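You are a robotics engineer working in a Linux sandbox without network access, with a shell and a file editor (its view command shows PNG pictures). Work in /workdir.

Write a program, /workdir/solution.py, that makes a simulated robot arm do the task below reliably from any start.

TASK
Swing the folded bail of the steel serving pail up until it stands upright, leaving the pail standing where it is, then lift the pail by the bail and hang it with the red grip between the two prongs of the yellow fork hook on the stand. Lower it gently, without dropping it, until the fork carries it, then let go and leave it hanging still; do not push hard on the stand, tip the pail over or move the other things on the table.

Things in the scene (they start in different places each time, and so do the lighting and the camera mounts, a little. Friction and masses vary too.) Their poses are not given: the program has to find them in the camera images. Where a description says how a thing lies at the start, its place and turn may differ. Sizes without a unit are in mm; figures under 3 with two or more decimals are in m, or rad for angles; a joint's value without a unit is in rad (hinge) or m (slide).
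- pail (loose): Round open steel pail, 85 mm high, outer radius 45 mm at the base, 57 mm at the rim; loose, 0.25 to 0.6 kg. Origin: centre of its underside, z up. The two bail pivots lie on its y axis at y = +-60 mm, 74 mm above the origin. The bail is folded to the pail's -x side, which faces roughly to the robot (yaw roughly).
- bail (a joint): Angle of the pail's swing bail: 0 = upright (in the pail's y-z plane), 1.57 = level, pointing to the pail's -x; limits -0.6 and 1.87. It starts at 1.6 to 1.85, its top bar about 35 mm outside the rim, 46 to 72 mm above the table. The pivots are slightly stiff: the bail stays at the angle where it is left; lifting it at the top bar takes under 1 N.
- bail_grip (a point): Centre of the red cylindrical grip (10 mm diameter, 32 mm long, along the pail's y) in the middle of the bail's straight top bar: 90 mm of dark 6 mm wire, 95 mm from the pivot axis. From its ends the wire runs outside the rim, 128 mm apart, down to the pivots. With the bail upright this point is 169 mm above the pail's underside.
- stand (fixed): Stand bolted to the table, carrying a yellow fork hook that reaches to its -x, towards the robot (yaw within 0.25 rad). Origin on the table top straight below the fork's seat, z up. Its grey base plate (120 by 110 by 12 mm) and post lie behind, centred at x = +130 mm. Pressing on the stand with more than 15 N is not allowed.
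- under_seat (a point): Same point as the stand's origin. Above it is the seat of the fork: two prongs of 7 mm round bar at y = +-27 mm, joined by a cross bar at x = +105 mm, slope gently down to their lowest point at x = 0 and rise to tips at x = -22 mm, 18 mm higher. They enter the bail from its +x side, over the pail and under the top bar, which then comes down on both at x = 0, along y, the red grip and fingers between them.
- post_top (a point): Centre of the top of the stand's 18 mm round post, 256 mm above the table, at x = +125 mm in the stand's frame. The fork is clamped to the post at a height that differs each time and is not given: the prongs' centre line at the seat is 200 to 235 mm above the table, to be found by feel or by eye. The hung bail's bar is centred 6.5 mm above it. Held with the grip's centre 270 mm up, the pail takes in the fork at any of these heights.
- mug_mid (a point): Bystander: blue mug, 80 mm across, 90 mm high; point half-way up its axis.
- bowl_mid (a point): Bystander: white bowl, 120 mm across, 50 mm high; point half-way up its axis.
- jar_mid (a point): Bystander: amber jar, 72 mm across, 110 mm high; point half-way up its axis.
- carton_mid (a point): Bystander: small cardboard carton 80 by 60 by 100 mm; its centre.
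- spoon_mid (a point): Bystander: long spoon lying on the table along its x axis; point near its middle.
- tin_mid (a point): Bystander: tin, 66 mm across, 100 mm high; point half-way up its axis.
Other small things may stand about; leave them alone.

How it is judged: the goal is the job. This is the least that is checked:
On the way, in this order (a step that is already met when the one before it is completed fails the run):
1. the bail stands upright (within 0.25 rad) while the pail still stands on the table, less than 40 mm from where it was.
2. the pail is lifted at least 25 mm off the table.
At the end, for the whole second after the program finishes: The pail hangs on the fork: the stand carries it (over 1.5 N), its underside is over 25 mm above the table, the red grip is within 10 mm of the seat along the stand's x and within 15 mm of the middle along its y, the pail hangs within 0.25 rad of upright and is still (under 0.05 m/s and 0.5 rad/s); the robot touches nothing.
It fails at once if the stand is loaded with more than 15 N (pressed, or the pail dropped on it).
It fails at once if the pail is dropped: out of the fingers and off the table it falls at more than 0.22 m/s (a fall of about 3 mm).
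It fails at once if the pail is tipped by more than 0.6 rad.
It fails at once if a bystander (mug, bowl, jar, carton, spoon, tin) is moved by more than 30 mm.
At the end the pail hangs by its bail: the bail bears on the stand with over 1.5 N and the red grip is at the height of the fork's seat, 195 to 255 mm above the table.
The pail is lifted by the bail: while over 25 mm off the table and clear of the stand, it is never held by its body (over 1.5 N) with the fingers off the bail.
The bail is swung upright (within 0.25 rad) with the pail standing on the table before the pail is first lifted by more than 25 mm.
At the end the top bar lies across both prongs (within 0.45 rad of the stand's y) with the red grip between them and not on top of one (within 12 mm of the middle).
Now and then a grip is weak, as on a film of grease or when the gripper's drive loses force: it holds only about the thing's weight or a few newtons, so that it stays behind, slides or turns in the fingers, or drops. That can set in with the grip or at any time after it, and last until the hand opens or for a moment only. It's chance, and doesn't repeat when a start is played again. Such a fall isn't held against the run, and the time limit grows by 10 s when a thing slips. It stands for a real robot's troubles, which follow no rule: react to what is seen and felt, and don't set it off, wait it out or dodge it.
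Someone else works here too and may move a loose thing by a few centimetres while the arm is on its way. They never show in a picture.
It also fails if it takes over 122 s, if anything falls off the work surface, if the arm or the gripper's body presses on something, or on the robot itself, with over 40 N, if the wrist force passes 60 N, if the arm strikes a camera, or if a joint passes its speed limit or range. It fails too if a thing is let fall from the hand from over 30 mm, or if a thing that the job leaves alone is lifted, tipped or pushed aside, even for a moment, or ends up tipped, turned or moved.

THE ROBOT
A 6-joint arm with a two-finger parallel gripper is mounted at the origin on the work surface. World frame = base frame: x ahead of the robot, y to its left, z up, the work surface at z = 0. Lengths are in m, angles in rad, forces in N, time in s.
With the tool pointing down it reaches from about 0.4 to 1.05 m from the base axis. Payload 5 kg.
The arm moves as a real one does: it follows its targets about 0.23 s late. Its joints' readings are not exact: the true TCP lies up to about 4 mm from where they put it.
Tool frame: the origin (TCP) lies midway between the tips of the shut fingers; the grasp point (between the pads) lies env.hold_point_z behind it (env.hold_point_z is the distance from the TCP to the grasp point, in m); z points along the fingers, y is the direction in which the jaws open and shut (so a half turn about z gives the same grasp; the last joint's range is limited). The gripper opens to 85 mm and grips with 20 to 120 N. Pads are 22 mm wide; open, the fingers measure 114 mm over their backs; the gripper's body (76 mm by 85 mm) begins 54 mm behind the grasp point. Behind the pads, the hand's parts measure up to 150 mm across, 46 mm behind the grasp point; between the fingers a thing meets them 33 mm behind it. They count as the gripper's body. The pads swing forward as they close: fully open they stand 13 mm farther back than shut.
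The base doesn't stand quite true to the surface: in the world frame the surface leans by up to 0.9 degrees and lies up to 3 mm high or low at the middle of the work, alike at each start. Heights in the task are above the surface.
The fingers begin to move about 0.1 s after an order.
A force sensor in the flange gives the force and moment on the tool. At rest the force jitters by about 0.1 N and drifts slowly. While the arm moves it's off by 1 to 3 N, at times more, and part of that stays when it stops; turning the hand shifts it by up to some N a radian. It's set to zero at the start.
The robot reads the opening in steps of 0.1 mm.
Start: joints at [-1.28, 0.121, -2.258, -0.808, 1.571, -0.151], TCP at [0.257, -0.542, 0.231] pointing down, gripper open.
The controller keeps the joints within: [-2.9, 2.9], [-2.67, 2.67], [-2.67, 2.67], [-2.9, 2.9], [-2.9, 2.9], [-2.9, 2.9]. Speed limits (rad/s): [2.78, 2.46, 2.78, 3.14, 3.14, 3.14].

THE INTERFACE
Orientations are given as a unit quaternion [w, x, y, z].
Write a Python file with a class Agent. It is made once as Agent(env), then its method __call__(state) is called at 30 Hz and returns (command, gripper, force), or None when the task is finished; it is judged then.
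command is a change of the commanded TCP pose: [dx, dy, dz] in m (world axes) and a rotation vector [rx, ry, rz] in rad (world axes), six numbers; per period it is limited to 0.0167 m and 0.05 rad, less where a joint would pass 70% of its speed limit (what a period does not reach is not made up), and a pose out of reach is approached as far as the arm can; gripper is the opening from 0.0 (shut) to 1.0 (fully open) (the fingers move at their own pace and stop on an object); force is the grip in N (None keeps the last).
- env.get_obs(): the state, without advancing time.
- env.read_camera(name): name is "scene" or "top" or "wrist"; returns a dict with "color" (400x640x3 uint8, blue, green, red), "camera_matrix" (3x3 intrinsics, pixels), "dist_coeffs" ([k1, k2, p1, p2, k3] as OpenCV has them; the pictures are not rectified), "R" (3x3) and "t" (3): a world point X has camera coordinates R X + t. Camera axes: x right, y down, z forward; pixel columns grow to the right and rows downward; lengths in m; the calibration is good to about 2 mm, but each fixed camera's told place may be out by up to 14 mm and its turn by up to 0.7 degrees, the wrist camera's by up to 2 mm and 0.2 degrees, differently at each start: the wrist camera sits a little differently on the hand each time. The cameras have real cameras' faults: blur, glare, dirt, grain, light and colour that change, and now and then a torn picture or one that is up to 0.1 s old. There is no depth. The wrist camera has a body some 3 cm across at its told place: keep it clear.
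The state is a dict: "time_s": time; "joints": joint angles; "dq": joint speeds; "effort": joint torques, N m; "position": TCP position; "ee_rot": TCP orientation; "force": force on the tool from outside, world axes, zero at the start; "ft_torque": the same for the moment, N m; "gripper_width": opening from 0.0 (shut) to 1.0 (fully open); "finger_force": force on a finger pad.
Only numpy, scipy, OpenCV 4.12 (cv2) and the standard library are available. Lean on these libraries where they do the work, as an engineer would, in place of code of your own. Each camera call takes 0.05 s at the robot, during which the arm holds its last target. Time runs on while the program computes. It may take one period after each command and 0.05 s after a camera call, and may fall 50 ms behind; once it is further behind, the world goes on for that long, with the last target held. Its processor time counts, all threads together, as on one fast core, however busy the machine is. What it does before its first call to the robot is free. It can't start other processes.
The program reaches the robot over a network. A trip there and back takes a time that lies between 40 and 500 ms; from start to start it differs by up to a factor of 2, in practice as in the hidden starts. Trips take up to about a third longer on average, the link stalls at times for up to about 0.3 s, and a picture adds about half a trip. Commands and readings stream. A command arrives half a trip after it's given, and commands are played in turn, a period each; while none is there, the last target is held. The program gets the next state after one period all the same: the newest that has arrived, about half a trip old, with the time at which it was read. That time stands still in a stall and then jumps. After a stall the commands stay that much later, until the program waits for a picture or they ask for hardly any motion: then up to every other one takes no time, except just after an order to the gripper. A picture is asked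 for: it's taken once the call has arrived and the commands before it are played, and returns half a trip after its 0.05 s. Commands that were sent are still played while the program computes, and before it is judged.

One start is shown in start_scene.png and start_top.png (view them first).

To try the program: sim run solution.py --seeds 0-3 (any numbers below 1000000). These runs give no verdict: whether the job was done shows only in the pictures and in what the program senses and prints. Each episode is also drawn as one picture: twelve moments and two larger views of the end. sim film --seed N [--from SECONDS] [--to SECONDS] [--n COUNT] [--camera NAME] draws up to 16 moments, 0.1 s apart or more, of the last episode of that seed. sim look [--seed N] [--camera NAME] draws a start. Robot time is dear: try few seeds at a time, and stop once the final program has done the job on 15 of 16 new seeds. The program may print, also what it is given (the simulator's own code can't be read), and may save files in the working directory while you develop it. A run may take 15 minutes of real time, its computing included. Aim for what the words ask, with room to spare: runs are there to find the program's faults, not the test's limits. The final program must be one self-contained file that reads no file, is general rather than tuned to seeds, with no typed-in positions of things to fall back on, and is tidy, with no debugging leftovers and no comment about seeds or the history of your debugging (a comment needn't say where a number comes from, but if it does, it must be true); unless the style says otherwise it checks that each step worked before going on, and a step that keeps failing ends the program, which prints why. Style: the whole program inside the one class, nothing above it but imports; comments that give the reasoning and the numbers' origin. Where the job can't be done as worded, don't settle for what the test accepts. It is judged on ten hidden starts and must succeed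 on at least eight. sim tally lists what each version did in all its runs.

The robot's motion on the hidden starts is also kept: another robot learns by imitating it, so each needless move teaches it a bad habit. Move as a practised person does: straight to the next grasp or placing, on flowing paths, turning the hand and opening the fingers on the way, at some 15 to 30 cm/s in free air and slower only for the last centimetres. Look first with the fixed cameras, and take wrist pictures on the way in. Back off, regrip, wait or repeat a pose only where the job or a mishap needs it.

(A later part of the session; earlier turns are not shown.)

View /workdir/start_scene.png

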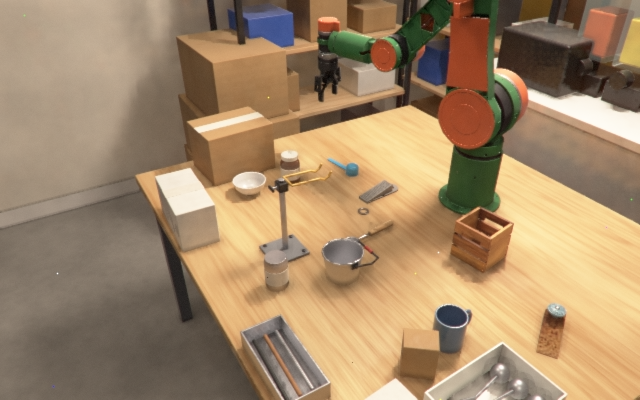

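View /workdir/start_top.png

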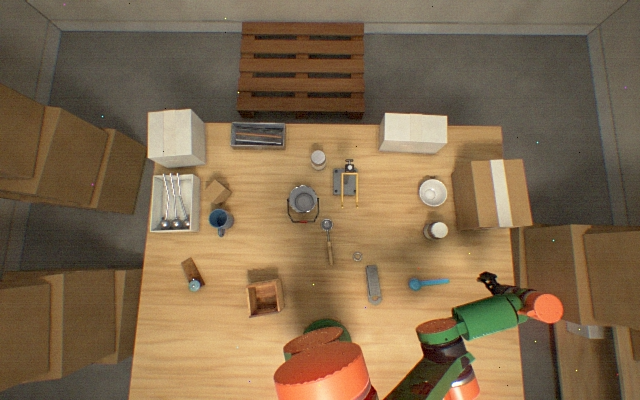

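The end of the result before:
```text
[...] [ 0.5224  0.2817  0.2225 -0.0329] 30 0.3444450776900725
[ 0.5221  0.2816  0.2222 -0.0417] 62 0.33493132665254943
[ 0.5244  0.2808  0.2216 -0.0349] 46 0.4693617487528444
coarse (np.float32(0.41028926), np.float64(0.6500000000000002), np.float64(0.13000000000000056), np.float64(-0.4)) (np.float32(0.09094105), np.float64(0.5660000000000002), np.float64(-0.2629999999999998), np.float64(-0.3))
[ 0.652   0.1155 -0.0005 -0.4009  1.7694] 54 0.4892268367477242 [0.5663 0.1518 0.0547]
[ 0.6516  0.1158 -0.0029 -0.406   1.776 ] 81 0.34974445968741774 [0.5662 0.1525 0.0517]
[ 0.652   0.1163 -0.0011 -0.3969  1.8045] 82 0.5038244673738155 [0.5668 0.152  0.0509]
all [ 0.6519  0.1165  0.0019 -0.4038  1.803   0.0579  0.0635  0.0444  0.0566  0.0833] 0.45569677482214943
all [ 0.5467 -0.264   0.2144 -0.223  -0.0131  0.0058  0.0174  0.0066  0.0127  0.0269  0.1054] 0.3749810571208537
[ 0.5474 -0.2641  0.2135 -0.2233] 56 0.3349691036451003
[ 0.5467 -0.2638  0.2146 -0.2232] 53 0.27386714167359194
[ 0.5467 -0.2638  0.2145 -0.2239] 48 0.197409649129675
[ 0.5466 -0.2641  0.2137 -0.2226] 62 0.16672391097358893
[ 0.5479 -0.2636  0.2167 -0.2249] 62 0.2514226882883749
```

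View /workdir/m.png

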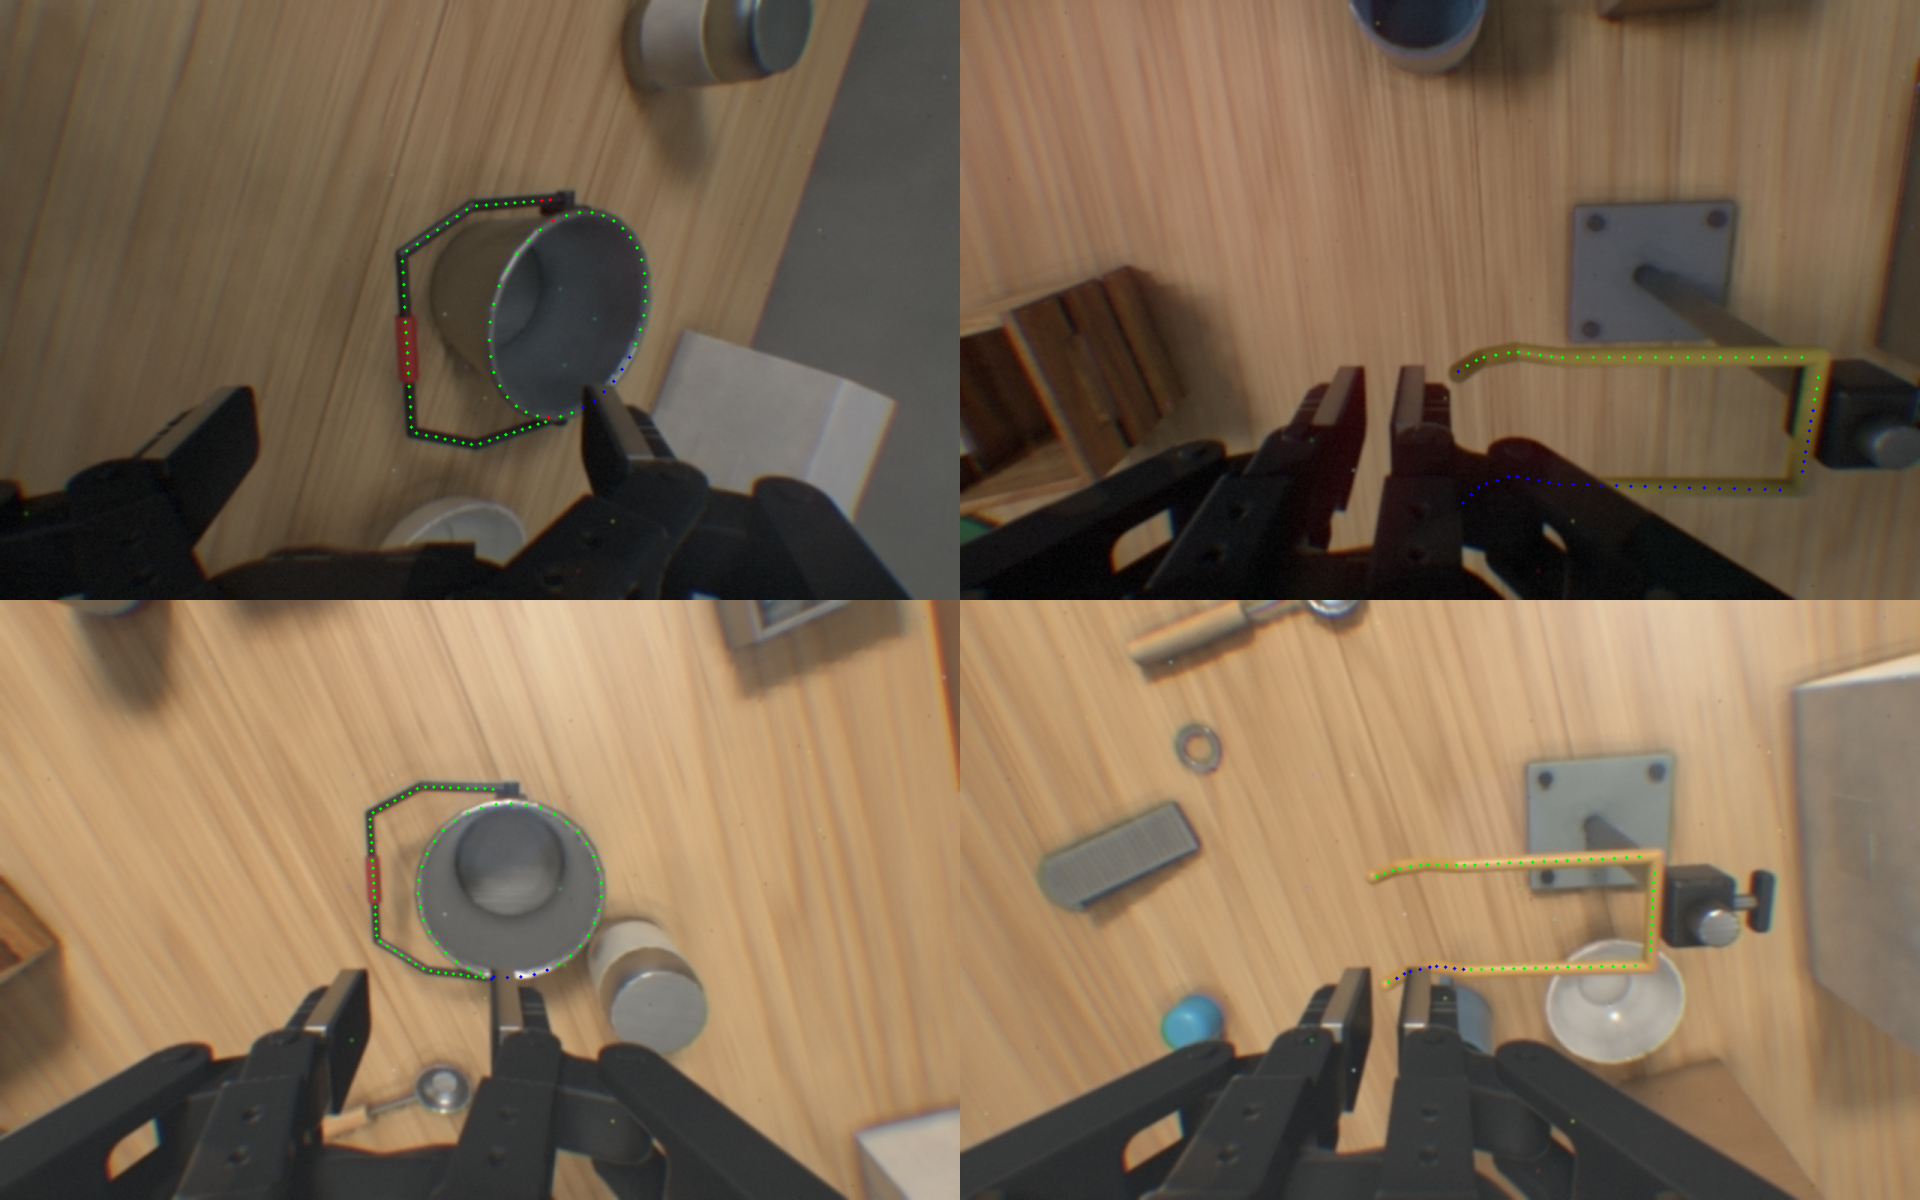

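```bash
cd /workdir; cat > reach.py <<'E'
import numpy as np
from scipy.spatial.transform import Rotation as Ro
def arm(p,z):
    W=p-.2315*z;rho=np.hypot(*W[:2]);r=np.sqrt(rho**2-.0903**2);q1=np.arctan2(W[1],W[0])-np.arcsin(.0903/rho)
    u=np.array([-z[2],z[0]*np.cos(q1)+z[1]*np.sin(q1)]);u/=np.linalg.norm(u)
    J=np.array([r,W[2]-.3491])-.2575*u
    return np.linalg.norm(J),J[0]
for (x,y,yaw) in[(.503,.103,-.1),(.506,-.098,.1),(.455,.268,.4),(.49,.1,.2),(.49,-.1,-.2),(.539,-.086,.2)]:
  for th in (1.85,):
    Z=Ro.from_euler('z',yaw);g=np.array([x,y,.074])+Z.apply([-.095*np.sin(th),0,.095*np.cos(th)])
    print(x,y,yaw,th,np.hypot(*g[:2]).round(3))
    for phi in(-.3,-.15,0,.15,.3,.45):
        row=[]
        for psi in(-.9,-.6,-.3,0,.3,.6,.9):
            z=(Z*Ro.from_euler('y',-phi)*Ro.from_euler('x',psi)).apply([0,0,-1])
            a=arm(g+.009*z,z);b=arm(g-.02*z,z);c=arm(g-.06*z,z)
            row.append('%3d/%3d/%3d r%3d'%(a[0]*1e3,b[0]*1e3,c[0]*1e3,a[1]*1e3))
        print('  ',phi,' | '.join(row))
E
python3 reach.py; python3 - <<'E'
import pickle,numpy as np
np.set_printoptions(precision=2,suppress=True,linewidth=160)
L=pickle.load(open('data/p1_2606.pkl','rb'))[1]
for l in L[425:470]: print(round(l[0]['time_s'],3),(l[0]['position']-L[470][0]['position']*0)*1e3,l[1]*1e3,l[0]['force'])
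E
```

```text
0.503 0.103 -0.1 1.85 0.427
   -0.3 346/368/400 r346 | 298/315/342 r298 | 262/274/295 r262 | 234/243/259 r234 | 216/222/236 r215 | 208/214/229 r206 | 215/226/246 r213
   -0.15 316/336/367 r316 | 263/276/298 r262 | 225/231/244 r223 | 199/199/206 r194 | 182/179/183 r175 | 177/174/179 r167 | 185/190/204 r178
   0 289/307/335 r288 | 234/241/257 r230 | 200/197/200 r189 | 178/167/160 r159 | 165/150/137 r140 | 160/145/136 r133 | 165/160/165 r146
   0.15 266/281/306 r262 | 215/215/222 r201 | 190/176/165 r160 | 177/155/131 r131 | 170/144/113 r111 | 164/137/107 r103 | 158/140/132 r116
   0.3 249/259/281 r239 | 209/199/195 r176 | 198/176/150 r137 | 196/169/132 r108 | 195/164/122 r 88 | 187/153/107 r 79 | 167/135/108 r 91
   0.45 237/243/261 r219 | 217/198/181 r156 | 223/196/160 r120 | 230/202/162 r 93 | 232/202/160 r 73 | 223/187/135 r 62 | 189/147/ 99 r 69
0.506 -0.098 0.1 1.85 0.429
   -0.3 227/216/214 r178 | 214/210/213 r192 | 216/218/227 r209 | 235/242/258 r234 | 268/281/302 r268 | 314/332/358 r313 | 373/394/424 r372
   -0.15 235/213/194 r156 | 207/192/180 r163 | 195/186/182 r175 | 201/200/206 r195 | 229/237/253 r229 | 278/293/317 r278 | 345/365/394 r345
   0 255/226/191 r140 | 216/193/165 r139 | 189/170/150 r145 | 179/169/161 r161 | 197/198/206 r193 | 246/257/277 r246 | 321/339/366 r320
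   0.15 284/251/207 r129 | 238/210/172 r121 | 199/173/140 r120 | 173/152/129 r131 | 174/167/164 r161 | 217/225/241 r216 | 298/316/342 r298
   0.3 316/283/236 r124 | 268/239/198 r108 | 223/194/155 r100 | 183/156/119 r106 | 163/146/131 r133 | 194/197/209 r190 | 280/296/321 r280
   0.45 352/320/274 r123 | 303/275/236 r100 | 255/227/188 r 86 | 207/176/134 r 85 | 166/140/110 r108 | 177/175/182 r167 | 265/281/305 r265
0.455 0.268 0.4 1.85 0.438
   -0.3 313/332/361 r312 | 282/296/319 r281 | 261/272/290 r261 | 248/257/274 r248 | 244/253/270 r244 | 251/262/282 r251 | 275/290/314 r275
   -0.15 283/298/324 r279 | 248/256/272 r244 | 225/228/238 r221 | 211/212/219 r207 | 206/207/215 r202 | 214/219/232 r211 | 242/253/274 r241
   0 258/268/289 r249 | 224/224/231 r211 | 203/195/193 r186 | 188/177/171 r170 | 180/171/166 r165 | 185/181/185 r175 | 212/220/237 r208
   0.15 241/244/258 r222 | 215/204/199 r182 | 198/180/162 r157 | 184/163/139 r140 | 173/152/130 r133 | 170/155/144 r142 | 189/190/202 r178
   0.3 234/228/233 r198 | 222/202/182 r159 | 212/187/155 r134 | 201/173/137 r115 | 188/159/120 r106 | 172/146/117 r113 | 173/167/171 r151
   0.45 239/224/217 r178 | 245/218/185 r142 | 243/214/176 r118 | 234/205/165 r 98 | 219/187/143 r 86 | 193/158/113 r 89 | 168/151/146 r126
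0.49 0.1 0.2 1.85 0.409
   -0.3 252/267/294 r247 | 232/242/262 r229 | 221/230/247 r220 | 219/228/245 r219 | 228/238/258 r228 | 249/263/287 r249 | 287/305/332 r287
   -0.15 226/235/255 r214 | 204/206/216 r192 | 189/188/195 r181 | 183/183/190 r177 | 188/191/203 r186 | 210/220/239 r210 | 255/271/296 r255
   0 211/210/221 r185 | 190/181/178 r161 | 173/161/152 r146 | 161/149/141 r141 | 159/152/152 r148 | 177/180/192 r173 | 226/239/262 r225
   0.15 209/197/195 r160 | 195/175/155 r134 | 179/156/129 r118 | 161/138/111 r109 | 148/129/111 r114 | 153/147/150 r139 | 199/210/231 r197
   0.3 222/198/180 r139 | 217/190/155 r114 | 203/175/137 r 96 | 182/154/114 r 84 | 158/129/ 92 r 85 | 142/125/114 r109 | 177/185/203 r172
   0.45 248/215/180 r124 | 252/221/179 r101 | 240/211/172 r 80 | 218/189/149 r 64 | 186/153/108 r 61 | 148/119/ 89 r 82 | 161/164/180 r151
0.49 -0.1 -0.2 1.85 0.409
   -0.3 251/266/293 r246 | 232/242/262 r228 | 221/230/247 r220 | 219/228/245 r219 | 228/239/258 r228 | 249/264/287 r249 | 288/306/333 r288
   -0.15 225/234/254 r214 | 204/205/216 r192 | 189/188/195 r180 | 183/183/190 r177 | 188/192/204 r186 | 211/220/239 r210 | 256/272/297 r256
   0 210/210/220 r184 | 190/181/177 r160 | 173/161/152 r146 | 161/149/141 r141 | 159/153/152 r148 | 177/180/193 r174 | 226/240/263 r226
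   0.15 209/197/194 r159 | 195/175/155 r134 | 179/156/129 r118 | 161/138/111 r109 | 148/129/111 r114 | 153/147/150 r140 | 200/211/232 r198
   0.3 222/199/179 r139 | 218/190/155 r114 | 203/175/137 r 95 | 182/154/114 r 84 | 158/129/ 92 r 85 | 142/125/114 r110 | 178/186/204 r173
   0.45 249/216/180 r124 | 253/222/180 r101 | 240/212/172 r 80 | 218/189/149 r 64 | 186/153/107 r 61 | 147/119/ 90 r 83 | 161/165/181 r151
0.539 -0.086 0.2 1.85 0.461
   -0.3 258/241/229 r194 | 239/232/231 r213 | 243/244/251 r235 | 266/273/287 r265 | 303/317/338 r303 | 354/372/398 r353 | 415/436/467 r414
   -0.15 271/246/219 r177 | 235/219/203 r186 | 222/213/208 r202 | 233/232/238 r228 | 266/274/290 r266 | 319/334/358 r319 | 389/408/437 r388
   0 292/263/225 r165 | 243/220/191 r165 | 215/197/177 r174 | 210/201/195 r194 | 234/236/245 r231 | 287/299/320 r287 | 364/383/411 r364
   0.15 318/287/244 r157 | 262/235/198 r148 | 221/196/165 r150 | 200/182/162 r166 | 210/205/205 r200 | 260/268/285 r259 | 343/361/387 r343
   0.3 348/317/274 r154 | 289/260/221 r137 | 240/212/173 r131 | 203/178/146 r141 | 195/182/171 r173 | 236/241/254 r233 | 325/342/367 r325
   0.45 379/351/309 r154 | 320/292/254 r130 | 268/239/199 r117 | 220/191/150 r120 | 191/170/147 r149 | 218/219/228 r211 | 311/327/351 r311
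17.225 [482.3  317.79 270.3 ] [484.3  302.69 278.75] [-3.19  7.19 -0.24]
17.258 [482.51 317.89 270.47] [488.04 302.5  280.  ] [-3.4   6.36 -0.08]
17.292 [482.93 318.07 270.76] [491.77 302.31 281.25] [-2.96  6.28  0.03]
17.325 [483.58 318.21 271.11] [495.46 302.13 282.48] [-3.05  6.69 -1.12]
17.358 [484.54 318.28 271.51] [499.04 301.95 283.67] [-2.37  6.45 -1.36]
17.392 [485.89 318.26 272.01] [502.46 301.78 284.81] [-2.95  6.22 -1.12]
17.425 [487.67 318.19 272.64] [505.68 301.62 285.89] [-3.43  6.69 -0.89]
17.458 [489.87 318.07 273.4 ] [508.64 301.47 286.88] [-2.6   7.21  0.63]
17.492 [492.46 317.93 274.26] [511.28 301.34 287.76] [-2.61  6.61 -0.42]
17.525 [495.34 317.75 275.2 ] [513.56 301.22 288.52] [-2.89  7.01 -0.17]
17.558 [498.46 317.56 276.16] [515.43 301.13 289.14] [-3.08  8.13 -0.72]
17.592 [501.75 317.35 277.15] [516.82 301.06 289.61] [-2.57  7.85 -0.27]
17.625 [505.15 317.13 278.13] [517.7  301.02 289.9 ] [-3.62  7.59 -0.28]
17.658 [508.62 316.9  279.12] [518. 301. 290.] [-3.8   7.22 -0.67]
17.692 [512.1  316.67 280.12] [518. 301. 290.] [-2.48  8.07 -0.75]
17.725 [515.56 316.45 281.12] [518. 301. 290.] [-1.82  9.28  0.02]
17.758 [518.95 316.24 282.12] [518. 301. 290.] [-3.01  7.61  0.13]
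17.792 [522.23 316.05 283.12] [518. 301. 290.] [-2.2   7.39  0.15]
17.825 [525.37 315.87 284.1 ] [518. 301. 290.] [-2.01  8.01 -0.21]
17.858 [528.3  315.71 285.04] [518. 301. 290.] [-0.95  7.43  0.8 ]
17.892 [530.98 315.57 285.93] [518. 301. 290.] [-1.8   7.95  0.38]
17.925 [533.36 315.45 286.73] [518. 301. 290.] [-2.41  7.25 -0.1 ]
17.958 [535.4  315.35 287.44] [518. 301. 290.] [-2.72  7.41 -1.04]
17.992 [537.05 315.27 288.01] [518. 301. 290.] [-2.91  7.05 -0.17]
18.025 [538.3  315.19 288.44] [518. 301. 290.] [-2.57  7.38 -0.34]
18.058 [539.19 315.13 288.76] [518. 301. 290.] [-1.98  7.35 -0.32]
18.092 [539.79 315.07 288.99] [518. 301. 290.] [-2.19  6.73 -0.15]
18.125 [540.15 315.01 289.16] [518. 301. 290.] [-2.4   6.48  0.12]
18.158 [540.38 314.97 289.32] [518. 301. 290.] [-2.47  6.41  0.09]
18.575 [541.88 314.85 290.19] [518.08 300.59 290.15] [-2.98  6.71 -0.18]
18.608 [541.9  314.83 290.12] [518.31 299.41 290.59] [-2.77  6.82 -0.21]
18.642 [541.91 314.81 290.06] [518.69 297.52 291.29] [-2.66  6.48  0.18]
18.675 [541.93 314.8  290.03] [519.18 295.01 292.22] [-2.7   6.44 -0.23]
18.708 [541.95 314.79 290.01] [519.79 291.93 293.36] [-2.79  6.28 -0.02]
18.742 [541.97 314.79 290.03] [520.5  288.36 294.69] [-2.74  6.6  -0.01]
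18.775 [541.99 314.78 290.05] [521.28 284.37 296.17] [-2.77  6.44 -0.18]
18.808 [542.01 314.78 290.07] [522.14 280.03 297.78] [-2.51  6.53 -0.23]
18.842 [542.03 314.78 290.09] [523.06 275.4  299.49] [-2.77  6.68 -0.06]
18.875 [542.06 314.72 290.09] [524.01 270.57 301.28] [-2.84  6.42  0.05]
18.908 [542.09 314.56 290.03] [524.99 265.59 303.13] [-2.53  6.16 -0.13]
18.942 [542.17 314.22 289.94] [525.99 260.55 305.  ] [-2.63  6.14 -0.1 ]
18.975 [542.34 313.59 289.91] [526.98 255.51 306.87] [-2.45  7.07  0.05]
19.008 [542.64 312.62 290.1 ] [527.97 250.53 308.72] [-2.93  6.84 -0.45]
19.042 [543.11 311.23 290.59] [528.92 245.7  310.51] [-2.77  6.94 -1.  ]
19.075 [543.73 309.37 291.42] [529.83 241.07 312.22] [-2.78  6.83 -0.89]
```

```bash
cd /workdir; cat > head.py <<'E'
import cv2
import numpy as np
from scipy.optimize import least_squares
from scipy.spatial.transform import Rotation, Slerp


class Agent:
    DARK, GREY, RED, YELLOW = range(4)      # the colour channels made in view()

    def __init__(self, env):
        self.env = env
        self.pail_parts, self.fork_parts = self.build_models()

    # ------------------------------------------------------------------ models

    def build_models(self):
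        """Wire models as rows of [point, tangent, radius, channel, is a bar, is on the bail]."""
        def wire(corners, counts, radius, channel, on_bail):
            rows = []
            for a, b, n in zip(np.array(corners), np.array(corners[1:]), counts):
                length = np.linalg.norm(b - a)
                along = (b - a) / length
                rows += [[*(a + s * along), *along, radius, channel, 1, on_bail]
                         for s in np.linspace(0.0025, length - 0.0025, n)]
            return rows

        # Sizes are the task's. It does not give the bail's knee (58 mm from the pivots), the
        # rim's bead or the prongs' bends: those were measured in wrist pictures.
        pail = wire([(0, -0.016, 0.095), (0, 0.016, 0.095)], [8], 0.005, self.RED, 1)
        fork = wire([(0.105, -0.022, 0.014), (0.105, 0.022, 0.014)], [10], 0.0035, self.YELLOW, 0)
        for s in (1, -1):
            pail += wire([(0, s * 0.064, 0.010), (0, s * 0.064, 0.058), (0, s * 0.045, 0.095),
                          (0, s * 0.017, 0.095)], [8, 7, 5], 0.003, self.DARK, 1)
            fork += wire([(x, s * 0.027, z) for x, z in ((-0.022, 0.018), (-0.013, 0.006), (0, 0),
                                                         (0.016, 0.006), (0.101, 0.0136))],
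                         [3, 3, 4, 14], 0.0035, self.YELLOW, 0)
        pail += [[0.057 * np.cos(a), 0.057 * np.sin(a), 0.084, -np.sin(a), np.cos(a), 0,
                  0.0015, self.GREY, 0, 0] for a in np.arange(36) * np.pi / 18]
        return np.array(pail), np.array(fork)

    @staticmethod
    def turn(yaw):
        c, s = np.cos(yaw), np.sin(yaw)
        return np.array([[c, -s, 0], [s, c, 0], [0, 0, 1]])

    def placed(self, pose):
        """The model at a pose: [x, y, z, yaw] of the fork's seat, or the pail's and the bail's angle."""
        model = (self.pail_parts if len(pose) == 5 else self.fork_parts).copy()
        if len(pose) == 5:
            c, s = np.cos(pose[4]), np.sin(pose[4])
            swing = np.array([[c, 0, s], [0, 1, 0], [-s, 0, c]])
            bail = model[:, 9] == 1
            model[bail, :3] = model[bail, :3] @ swing + [0, 0, 0.074]
            model[bail, 3:6] = model[bail, 3:6] @ swing
        turn = self.turn(pose[3]).T
        model[:, :3] = model[:, :3] @ turn + pose[:3]
        model[:, 3:6] = model[:, 3:6] @ turn
        return model

    # ------------------------------------------------------------------ vision

    def view(self, shot, hand=None):
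        """Differences of log colours do not change with the light's brightness, and their
        edges not with its tint: dark wire, steel against wood, red grip, yellow fork."""
        b, g, r = cv2.split(np.log(cv2.GaussianBlur(shot["color"].astype(np.float32), (0, 0), 0.7) + 8))
        return dict(shot, maps=cv2.merge([-g, b - r, r - g, g - b]), eye=-shot["R"].T @ shot["t"], hand=hand)

    @staticmethod
    def project(view, points):
        cam = points @ view["R"].T + view["t"]
        flat = cam[..., :2] / np.maximum(cam[..., 2:], 1e-3)
        r2 = np.minimum((flat * flat).sum(-1, keepdims=True), 4)
        k, matrix = view["dist_coeffs"], view["camera_matrix"]
        return flat * (1 + r2 * (k[0] + r2 * (k[1] + r2 * k[4]))) * np.diag(matrix)[:2] + matrix[:2, 2]

    def visible(self, view, points):
        """Inside the picture and, for the wrist camera, not behind the hand."""
        pixel = self.project(view, points)
        seen = ((pixel > 4) & (pixel < [635, 395])).all(-1)
        if view["hand"]:
            position, frame, width = view["hand"]
            eye, ray = (view["eye"] - position) @ frame, (points - view["eye"]) @ frame
            for face in (0.014, -0.012):    # the fingers' near and far sides
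                share = (face - eye[0]) / (ray[..., 0] - 1e-9)
                out = np.abs(eye[1] + share * ray[..., 1]) - width / 2
                back = -eye[2] - share * ray[..., 2]
                finger = (back > -0.002) & (out < 0.016)
                links = back > 0.034 + np.maximum(out - 0.033, 0)
                seen &= ~((share > 0) & (share < 1) & (out > -0.001) & (finger | links))
        return seen

    def scan(self, view, centre, span, variants):
        """Slide each variant (a pose at x = y = 0) over centre +- span; the best few places."""
        cell, rim = 0.004, 32               # 32 cells take in any model's reach from its origin
        nx, ny = (2 * np.ceil(np.array(span) / cell) + 1).astype(int)
        xs = centre[0] + cell * (np.arange(nx + 2 * rim) - nx // 2 - rim)
        ys = centre[1] + cell * (np.arange(ny + 2 * rim) - ny // 2 - rim)
        models = [self.placed(v)[::2] for v in variants]
        height = np.mean([m[:, 2].mean() for m in models])
        per_cell = cell * view["camera_matrix"][0, 0] / np.linalg.norm([*centre[:2], height] - view["eye"])
        responses, layers = {}, {}

        def response(channel):
            """Thin bars, or for the rim edges, capped so that a faint whole beats a bright part."""
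            if channel not in responses:
                image = cv2.GaussianBlur(view["maps"][..., channel], (0, 0), 0.3 * per_cell)
                if channel == self.GREY:
                    image = cv2.magnitude(*(cv2.Sobel(image, -1, i, 1 - i) for i in (0, 1))) * per_cell / 6
                else:
                    size = 2 * int(2 * per_cell + 1.5) + 1
                    image = cv2.morphologyEx(image, cv2.MORPH_TOPHAT, np.ones((size, size), np.uint8))
                image = cv2.GaussianBlur(image / (image + 0.08), (0, 0), 0.6 * per_cell)
                responses[channel] = image - cv2.blur(image, (int(10 * per_cell) | 1,) * 2)
            return responses[channel]

        def layer(channel, level):
            """The response as if everything lay at one height, on the grid."""
            if (channel, level) not in layers:
                grid = np.stack(np.broadcast_arrays(xs[:, None], ys, 2 * cell * level), -1)
                pixel = self.project(view, grid).astype(np.float32)
                layers[channel, level] = cv2.remap(response(channel), pixel, None, cv2.INTER_LINEAR)
            return layers[channel, level]

        best, which = np.full((nx, ny), -np.inf), np.zeros((nx, ny), int)
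        for index, model in enumerate(models):
            total = np.zeros((nx, ny), np.float32)
            for i, j, level, channel in np.rint(model[:, [0, 1, 2, 7]] / [cell, cell, 2 * cell, 1]).astype(int):
                total += layer(channel, level)[rim + i:rim + i + nx, rim + j:rim + j + ny]
            which[total > best] = index
            best = np.maximum(best, total)
        poses = []
        for _ in range(3):
            i, j = np.unravel_index(best.argmax(), best.shape)
            poses.append(np.r_[xs[rim + i], ys[rim + j], variants[which[i, j]][2:]])
            best[max(i - 3, 0):i + 4, max(j - 3, 0):j + 4] = -np.inf
        return poses

    def measure(self, view, model, reach):
        """Look up to reach pixels to each side of every model point for its bar or edge."""
        points, rows = model[:, :3], np.arange(len(model))
        pixel = self.project(view, points)
        along = self.project(view, points + 1e-3 * model[:, 3:6]) - pixel
        along /= np.linalg.norm(along, axis=1, keepdims=True) + 1e-9
        across = along[:, ::-1] * [1, -1]
        half = model[:, 6] * view["camera_matrix"][0, 0] / (points @ view["R"][2] + view["t"][2])
        shifts = np.arange(-reach, reach + 0.1, 0.5)

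        def step(side):
            """Inside less outside at one flank, averaged over 3 pixels of its length."""
            offsets = shifts[:, None] + side * (half[:, None, None] + [-1, 1])
            spots = (pixel[:, None, None, None] + offsets[..., None, None] * across[:, None, None, None]
                     + np.array([[-1.5], [0], [1.5]]) * along[:, None, None, None])
            values = cv2.remap(view["maps"], spots.reshape(len(model), -1, 2).astype(np.float32), None,
                               cv2.INTER_LINEAR, borderMode=cv2.BORDER_REPLICATE)
            values = values[rows, :, model[:, 7].astype(int)].reshape(len(model), -1, 2, 3).mean(3)
            return np.maximum(values[..., 0] - values[..., 1], 0)

        outer = step(-1)
        strength = np.where(model[:, 8:9] == 1, np.sqrt(step(1) * outer), outer)
        peak = np.clip(strength.argmax(1), 1, len(shifts) - 2)
        left, top, right = (strength[rows, peak + i] for i in (-1, 0, 1))
        found = (top > 0.02) & (top >= np.maximum(left, right))
        shift = np.where(found, shifts[peak] + 0.25 * (left - right) / np.minimum(left - 2 * top + right, -1e-6), 0)
        seen = self.visible(view, points)
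        return pixel + shift[:, None] * across, across, found & seen, seen

    def fit(self, views, guess, spread, reaches):
        """Pose that lays the model on the pictures, the share of its visible points that then
        lie within a pixel, their number, and the pose's standard errors."""
        pose = guess = np.array(guess, float)
        for reach in reaches:
            marks = [self.measure(view, self.placed(pose), reach) for view in views]

            def misfit(trial):
                points = self.placed(trial)[:, :3]
                return np.concatenate([((self.project(view, points) - at) * across).sum(1)[found]
                                       for view, (at, across, found, _) in zip(views, marks)]
                                      + [(trial - guess) / spread])

            result = least_squares(misfit, pose, loss="cauchy", f_scale=max(0.6, reach / 5),
                                   x_scale=spread, max_nfev=5)
            pose = result.x
        good = int((np.abs(result.fun[:-len(pose)]) < 1).sum())
        share = good / max(sum(mark[3].sum() for mark in marks), 1)
        errors = np.sqrt(np.diag(np.linalg.inv(result.jac.T @ result.jac + 1e-6 * np.eye(len(pose)))))
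        return pose, share, good, errors
E
cat > tv.py <<'E'
from head import *
import pickle,glob,time,vis0
np.set_printoptions(precision=3,suppress=True,linewidth=200)
A=Agent(None)
for f in sorted(glob.glob('data/start_*')):
  d=pickle.load(open(f,'rb'))
  for cam in ['top','scene']:
    if cam not in d: continue
    t=time.process_time();v=A.view(d[cam]);row=[]
    for var,sp in(([[0,0,0,y,1.72] for y in np.arange(-.8,.81,.1)],[.02,.02,.001,.2,.05]),([[0,0,.218,y] for y in np.arange(-.3,.31,.075)],[.02,.02,.001,.2])):
        C=A.scan(v,[.6,0],[.22,.45],var);t1=time.process_time()-t
        R=[A.fit([v],c,np.array(sp),(2,2)) for c in C]
        row+=[R[0][0],np.array([r[1] for r in R]),round(np.linalg.norm(R[0][0][:2]-max(R,key=lambda r:r[1])[0][:2]),3)]
    p,s=vis0.coarse(d['top'])
    print(f[-6:-4],cam[0],*row,'d',round(np.linalg.norm(row[0][:2]-p[1:3]),3),round(np.linalg.norm(row[3][:2]-s[1:3]),3),round(time.process_time()-t,2))
E
OMP_NUM_THREADS=1 python3 tv.py
```

```text
00 t [ 0.653  0.124  0.    -0.5    1.731] [0.917 0.512 0.488] 0.0 [ 0.548 -0.076  0.218  0.088] [0.966 0.707 0.845] 0.0 d 0.0 0.003 0.22
00 s [ 0.625  0.122  0.    -0.585  1.807] [0.595 0.512 0.595] 0.0 [ 0.51  -0.094  0.218  0.126] [0.948 0.845 0.724] 0.0 d 0.028 0.039 0.21
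01 t [ 0.606 -0.221 -0.     0.41   1.721] [0.964 0.571 0.929] 0.0 [ 0.52   0.301  0.218 -0.042] [0.966 0.897 0.707] 0.0 d 0.001 0.002 0.2
01 s [ 0.633 -0.221 -0.     0.424  1.654] [0.81  0.536 0.488] 0.0 [ 0.535  0.288  0.218 -0.026] [0.845 0.776 0.5  ] 0.0 d 0.028 0.021 0.2
02 t [ 0.65   0.13   0.    -0.408  1.723] [0.976 0.536 0.929] 0.0 [ 0.568 -0.264  0.218 -0.255] [0.914 0.759 0.879] 0.0 d 0.0 0.002 0.21
02 s [ 0.641  0.154 -0.    -0.378  1.799] [0.821 0.262 0.321] 0.0 [ 0.557 -0.22   0.218 -0.242] [0.759 0.414 0.655] 0.0 d 0.026 0.044 0.22
03 t [ 0.627 -0.245  0.     0.143  1.72 ] [0.893 0.726 0.44 ] 0.0 [ 0.556  0.149  0.218 -0.166] [0.914 0.759 0.845] 0.0 d 0.005 0.002 0.21
03 s [ 0.633 -0.232 -0.     0.116  1.639] [0.821 0.643 0.31 ] 0.0 [ 0.561  0.168  0.218 -0.155] [1.    0.966 0.862] 0.0 d 0.019 0.018 0.2
04 t [ 0.609  0.236 -0.    -0.399  1.764] [0.976 0.44  0.464] 0.0 [ 0.545 -0.074  0.218 -0.186] [1.    0.724 0.776] 0.0 d 0.002 0.003 0.2
04 s [ 0.605  0.226  0.    -0.477  1.716] [0.643 0.726 0.25 ] 0.003 [ 0.53  -0.111  0.218 -0.151] [1.    0.69  0.793] 0.0 d 0.009 0.039 0.2
05 t [ 0.572 -0.186 -0.    -0.24   1.924] [0.976 0.964 0.536] 0.0 [ 0.571  0.154  0.218 -0.235] [0.966 0.966 0.724] 0.0 d 0.002 0.001 0.2
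05 s [ 0.581 -0.216 -0.    -0.202  1.751] [0.488 0.464 0.417] 0.0 [ 0.568  0.134  0.218 -0.191] [0.966 0.638 0.621] 0.0 d 0.03 0.02 0.2
06 t [ 0.503  0.104  0.    -0.075  1.714] [0.988 0.56  0.595] 0.0 [ 0.584 -0.092  0.218 -0.082] [0.983 0.741 0.776] 0.0 d 0.001 0.003 0.23
06 s [ 0.52   0.107  0.    -0.067  1.665] [0.821 0.643 0.464] 0.0 [ 0.615 -0.068  0.218 -0.058] [0.948 0.586 0.828] 0.0 d 0.017 0.042 0.21
07 t [ 0.597 -0.071  0.    -0.022  1.73 ] [0.976 0.488 0.25 ] 0.0 [0.577 0.118 0.218 0.193] [0.914 0.914 0.759] 0.0 d 0.004 0.005 0.21
07 s [ 0.581 -0.061 -0.    -0.042  1.734] [0.81  0.774 0.357] 0.0 [0.57  0.137 0.218 0.169] [0.948 0.81  0.81 ] 0.0 d 0.015 0.02 0.2
08 t [0.587 0.146 0.    0.133 1.728] [0.988 0.821 0.512] 0.0 [ 0.642 -0.134  0.218 -0.093] [0.931 0.931 0.724] 0.0 d 0.003 0.004 0.21
08 s [0.595 0.148 0.    0.131 1.743] [0.655 0.476 0.345] 0.0 [ 0.654 -0.119  0.218 -0.061] [0.948 0.793 0.69 ] 0.0 d 0.011 0.022 0.21
09 t [ 0.704 -0.197 -0.     0.088  1.722] [0.929 0.774 0.548] 0.0 [0.578 0.237 0.218 0.204] [0.914 0.879 0.741] 0.0 d 0.003 0.004 0.23
09 s [ 0.691 -0.18  -0.     0.116  1.748] [0.81  0.524 0.786] 0.0 [0.561 0.246 0.218 0.215] [0.931 0.621 0.672] 0.0 d 0.02 0.018 0.2
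10 t [ 0.562  0.153 -0.    -0.304  1.842] [0.988 0.583 0.643] 0.0 [ 0.519 -0.266  0.218  0.169] [0.966 0.707 0.862] 0.0 d 0.002 0.001 0.21
10 s [ 0.565  0.168 -0.    -0.309  1.838] [0.69  0.571 0.595] 0.0 [ 0.504 -0.268  0.218  0.144] [0.586 0.534 0.534] 0.0 d 0.017 0.014 0.2
11 t [ 0.559  0.282 -0.    -0.17   1.739] [0.964 0.69  0.298] 0.0 [ 0.458 -0.265  0.218 -0.181] [0.724 0.621 0.603] 0.0 d 0.002 0.003 0.21
11 s [ 0.569  0.27   0.    -0.179  1.773] [0.881 0.536 0.357] 0.0 [ 0.478 -0.271  0.218 -0.155] [1.    1.    0.983] 0.0 d 0.017 0.018 0.21
12 t [ 0.666 -0.082  0.    -0.01   1.729] [0.988 0.56  0.964] 0.0 [ 0.524  0.316  0.218 -0.184] [0.931 0.948 0.707] 0.0 d 0.002 0.003 0.22
13 t [ 0.649 -0.13   0.    -0.061  1.73 ] [0.94  0.893 0.548] 0.0 [ 0.559  0.234  0.218 -0.252] [1.    0.81  0.621] 0.0 d 0.002 0.001 0.23
14 t [ 0.567 -0.126  0.     0.368  1.73 ] [0.964 0.607 0.393] 0.0 [0.556 0.263 0.218 0.117] [0.897 0.759 0.655] 0.0 d 0.001 0.002 0.21
15 t [ 0.59   0.088  0.    -0.45   1.799] [0.929 0.429 0.345] 0.0 [ 0.603 -0.082  0.218 -0.099] [0.948 0.879 0.741] 0.0 d 0.003 0.001 0.21
16 t [ 0.507 -0.097  0.     0.108  1.838] [0.964 0.905 0.726] 0.0 [0.491 0.271 0.218 0.151] [0.879 0.69  0.69 ] 0.0 d 0.002 0.004 0.21
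17 t [ 0.506  0.123  0.    -0.243  1.715] [0.964 0.917 0.536] 0.0 [ 0.535 -0.145  0.218  0.065] [0.879 0.707 0.828] 0.0 d 0.003 0.003 0.21
18 t [ 0.579 -0.24  -0.    -0.602  1.725] [0.952 0.417 0.905] 0.0 [0.578 0.243 0.218 0.034] [0.948 0.707 0.879] 0.0 d 0.002 0.002 0.22
19 t [ 0.605 -0.137  0.    -0.324  1.897] [0.964 0.524 0.595] 0.0 [0.506 0.223 0.218 0.057] [0.931 0.707 0.655] 0.0 d 0.003 0.003 0.23
20 t [ 0.559 -0.205  0.    -0.129  1.735] [0.869 0.548 0.595] 0.0 [0.547 0.059 0.218 0.237] [1.   0.69 0.81] 0.0 d 0.003 0.002 0.22
21 t [ 0.625  0.279  0.    -0.233  1.716] [0.845 0.417 0.345] 0.0 [ 0.517 -0.257  0.218 -0.187] [0.914 0.776 0.741] 0.0 d 0.006 0.004 0.21
22 t [ 0.652 -0.098 -0.     0.356  1.729] [0.988 0.857 0.464] 0.0 [0.533 0.082 0.218 0.186] [0.914 0.741 0.741] 0.0 d 0.002 0.003 0.21
23 t [ 0.532  0.168 -0.    -0.368  1.808] [0.94  0.571 0.452] 0.0 [ 0.599 -0.05   0.218 -0.171] [0.966 0.966 0.707] 0.0 d 0.002 0.003 0.21
24 t [ 0.654 -0.076  0.     0.204  1.962] [0.964 0.833 0.476] 0.0 [ 0.549  0.093  0.218 -0.188] [0.81  0.569 0.655] 0.0 d 0.003 0.004 0.21
25 t [ 0.563  0.079 -0.    -0.171  1.789] [1.    0.619 0.5  ] 0.0 [ 0.512 -0.274  0.218  0.15 ] [1.    0.879 0.724] 0.0 d 0.003 0.002 0.22
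26 t [0.54  0.238 0.    0.337 1.717] [1.    0.881 0.452] 0.0 [ 0.512 -0.102  0.218 -0.191] [0.983 0.776 0.707] 0.0 d 0.003 0.001 0.24
27 t [ 0.61  -0.094  0.     0.048  1.73 ] [0.893 0.476 0.81 ] 0.0 [ 0.551  0.058  0.218 -0.144] [0.879 0.81  0.5  ] 0.0 d 0.002 0.006 0.21
28 t [ 0.665  0.232 -0.    -0.486  1.864] [0.976 0.488 0.94 ] 0.0 [ 0.466 -0.13   0.218  0.226] [1.    0.793 0.69 ] 0.0 d 0.0 0.001 0.22
29 t [ 0.581  0.217  0.    -0.019  1.72 ] [0.893 0.345 0.833] 0.0 [ 0.522 -0.103  0.218 -0.086] [0.948 0.793 0.793] 0.0 d 0.003 0.004 0.21
30 t [0.606 0.212 0.    0.059 1.871] [0.952 0.5   0.81 ] 0.0 [ 0.539 -0.052  0.218 -0.197] [0.948 0.741 0.724] 0.0 d 0.002 0.004 0.21
31 t [ 0.54  -0.087  0.     0.214  1.719] [1.    0.548 0.476] 0.0 [ 0.642  0.046  0.218 -0.163] [0.966 0.776 0.741] 0.0 d 0.001 0.003 0.23
32 t [ 0.569 -0.102  0.    -0.186  1.719] [0.964 0.881 0.476] 0.0 [0.579 0.177 0.218 0.109] [1.    0.759 0.655] 0.0 d 0.003 0.002 0.23
33 t [ 0.648 -0.146  0.    -0.07   1.724] [0.976 0.964 0.333] 0.0 [0.534 0.297 0.218 0.02 ] [0.948 0.776 0.672] 0.0 d 0.004 0.002 0.21
34 t [ 0.452  0.268 -0.     0.343  1.944] [0.952 0.607 0.369] 0.0 [ 0.57  -0.158  0.218  0.206] [0.914 0.81  0.862] 0.0 d 0.003 0.006 0.22
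35 t [ 0.588 -0.125  0.     0.407  1.792] [0.929 0.405 0.44 ] 0.0 [0.617 0.088 0.218 0.21 ] [1.    0.81  0.793] 0.0 d 0.001 0.0 0.21
36 t [ 0.554  0.168  0.    -0.083  1.728] [0.952 0.512 0.512] 0.0 [ 0.606 -0.13   0.218  0.19 ] [1.    0.724 0.621] 0.0 d 0.001 0.003 0.21
37 t [ 0.668 -0.252 -0.    -0.012  1.719] [0.952 0.94  0.714] 0.0 [ 0.603  0.265  0.218 -0.206] [0.983 0.759 0.672] 0.0 d 0.003 0.001 0.21
38 t [0.587 0.102 0.    0.059 1.728] [1.    0.798 0.405] 0.0 [ 0.654 -0.103  0.218 -0.066] [0.931 0.759 0.672] 0.0 d 0.003 0.001 0.22
39 t [ 0.633 -0.268  0.    -0.215  1.726] [0.762 0.429 0.488] 0.0 [ 0.569  0.11   0.218 -0.11 ] [1.    0.724 0.879] 0.0 d 0.004 0.374 0.21
40 t [ 0.558 -0.259 -0.    -0.499  1.733] [0.964 0.583 0.679] 0.0 [ 0.533  0.136  0.218 -0.06 ] [0.914 0.759 0.793] 0.0 d 0.003 0.0 0.21
41 t [ 0.692  0.091 -0.     0.009  1.726] [0.929 0.488 0.345] 0.0 [ 0.596 -0.204  0.218  0.056] [1.    0.741 0.81 ] 0.0 d 0.003 0.005 0.2
42 t [0.686 0.125 0.    0.156 1.715] [0.976 0.857 0.476] 0.0 [ 0.463 -0.086  0.218  0.101] [1.    0.69  0.552] 0.0 d 0.003 0.001 0.21
43 t [ 0.641  0.051 -0.     0.121  1.722] [1.    0.452 0.583] 0.0 [ 0.521 -0.187  0.218 -0.107] [0.948 0.69  0.707] 0.0 d 0.001 0.001 0.21
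44 t [0.513 0.287 0.    0.723 1.737] [0.893 0.524 0.869] 0.0 [ 0.553 -0.179  0.218 -0.106] [0.845 0.655 0.845] 0.0 d 0.005 0.003 0.22
45 t [0.594 0.217 0.    0.247 1.724] [0.988 0.75  0.488] 0.0 [ 0.508 -0.059  0.218  0.039] [0.983 0.724 0.707] 0.0 d 0.004 0.002 0.21
46 t [ 0.557  0.193 -0.     0.222  1.734] [0.94  0.893 0.476] 0.0 [ 0.565 -0.307  0.218  0.142] [1.    0.948 0.724] 0.0 d 0.005 0.002 0.21
47 t [ 0.527  0.101  0.    -0.365  1.696] [0.952 0.476 0.726] 0.0 [ 0.546 -0.148  0.218  0.173] [0.948 0.793 0.672] 0.0 d 0.003 0.002 0.21
```

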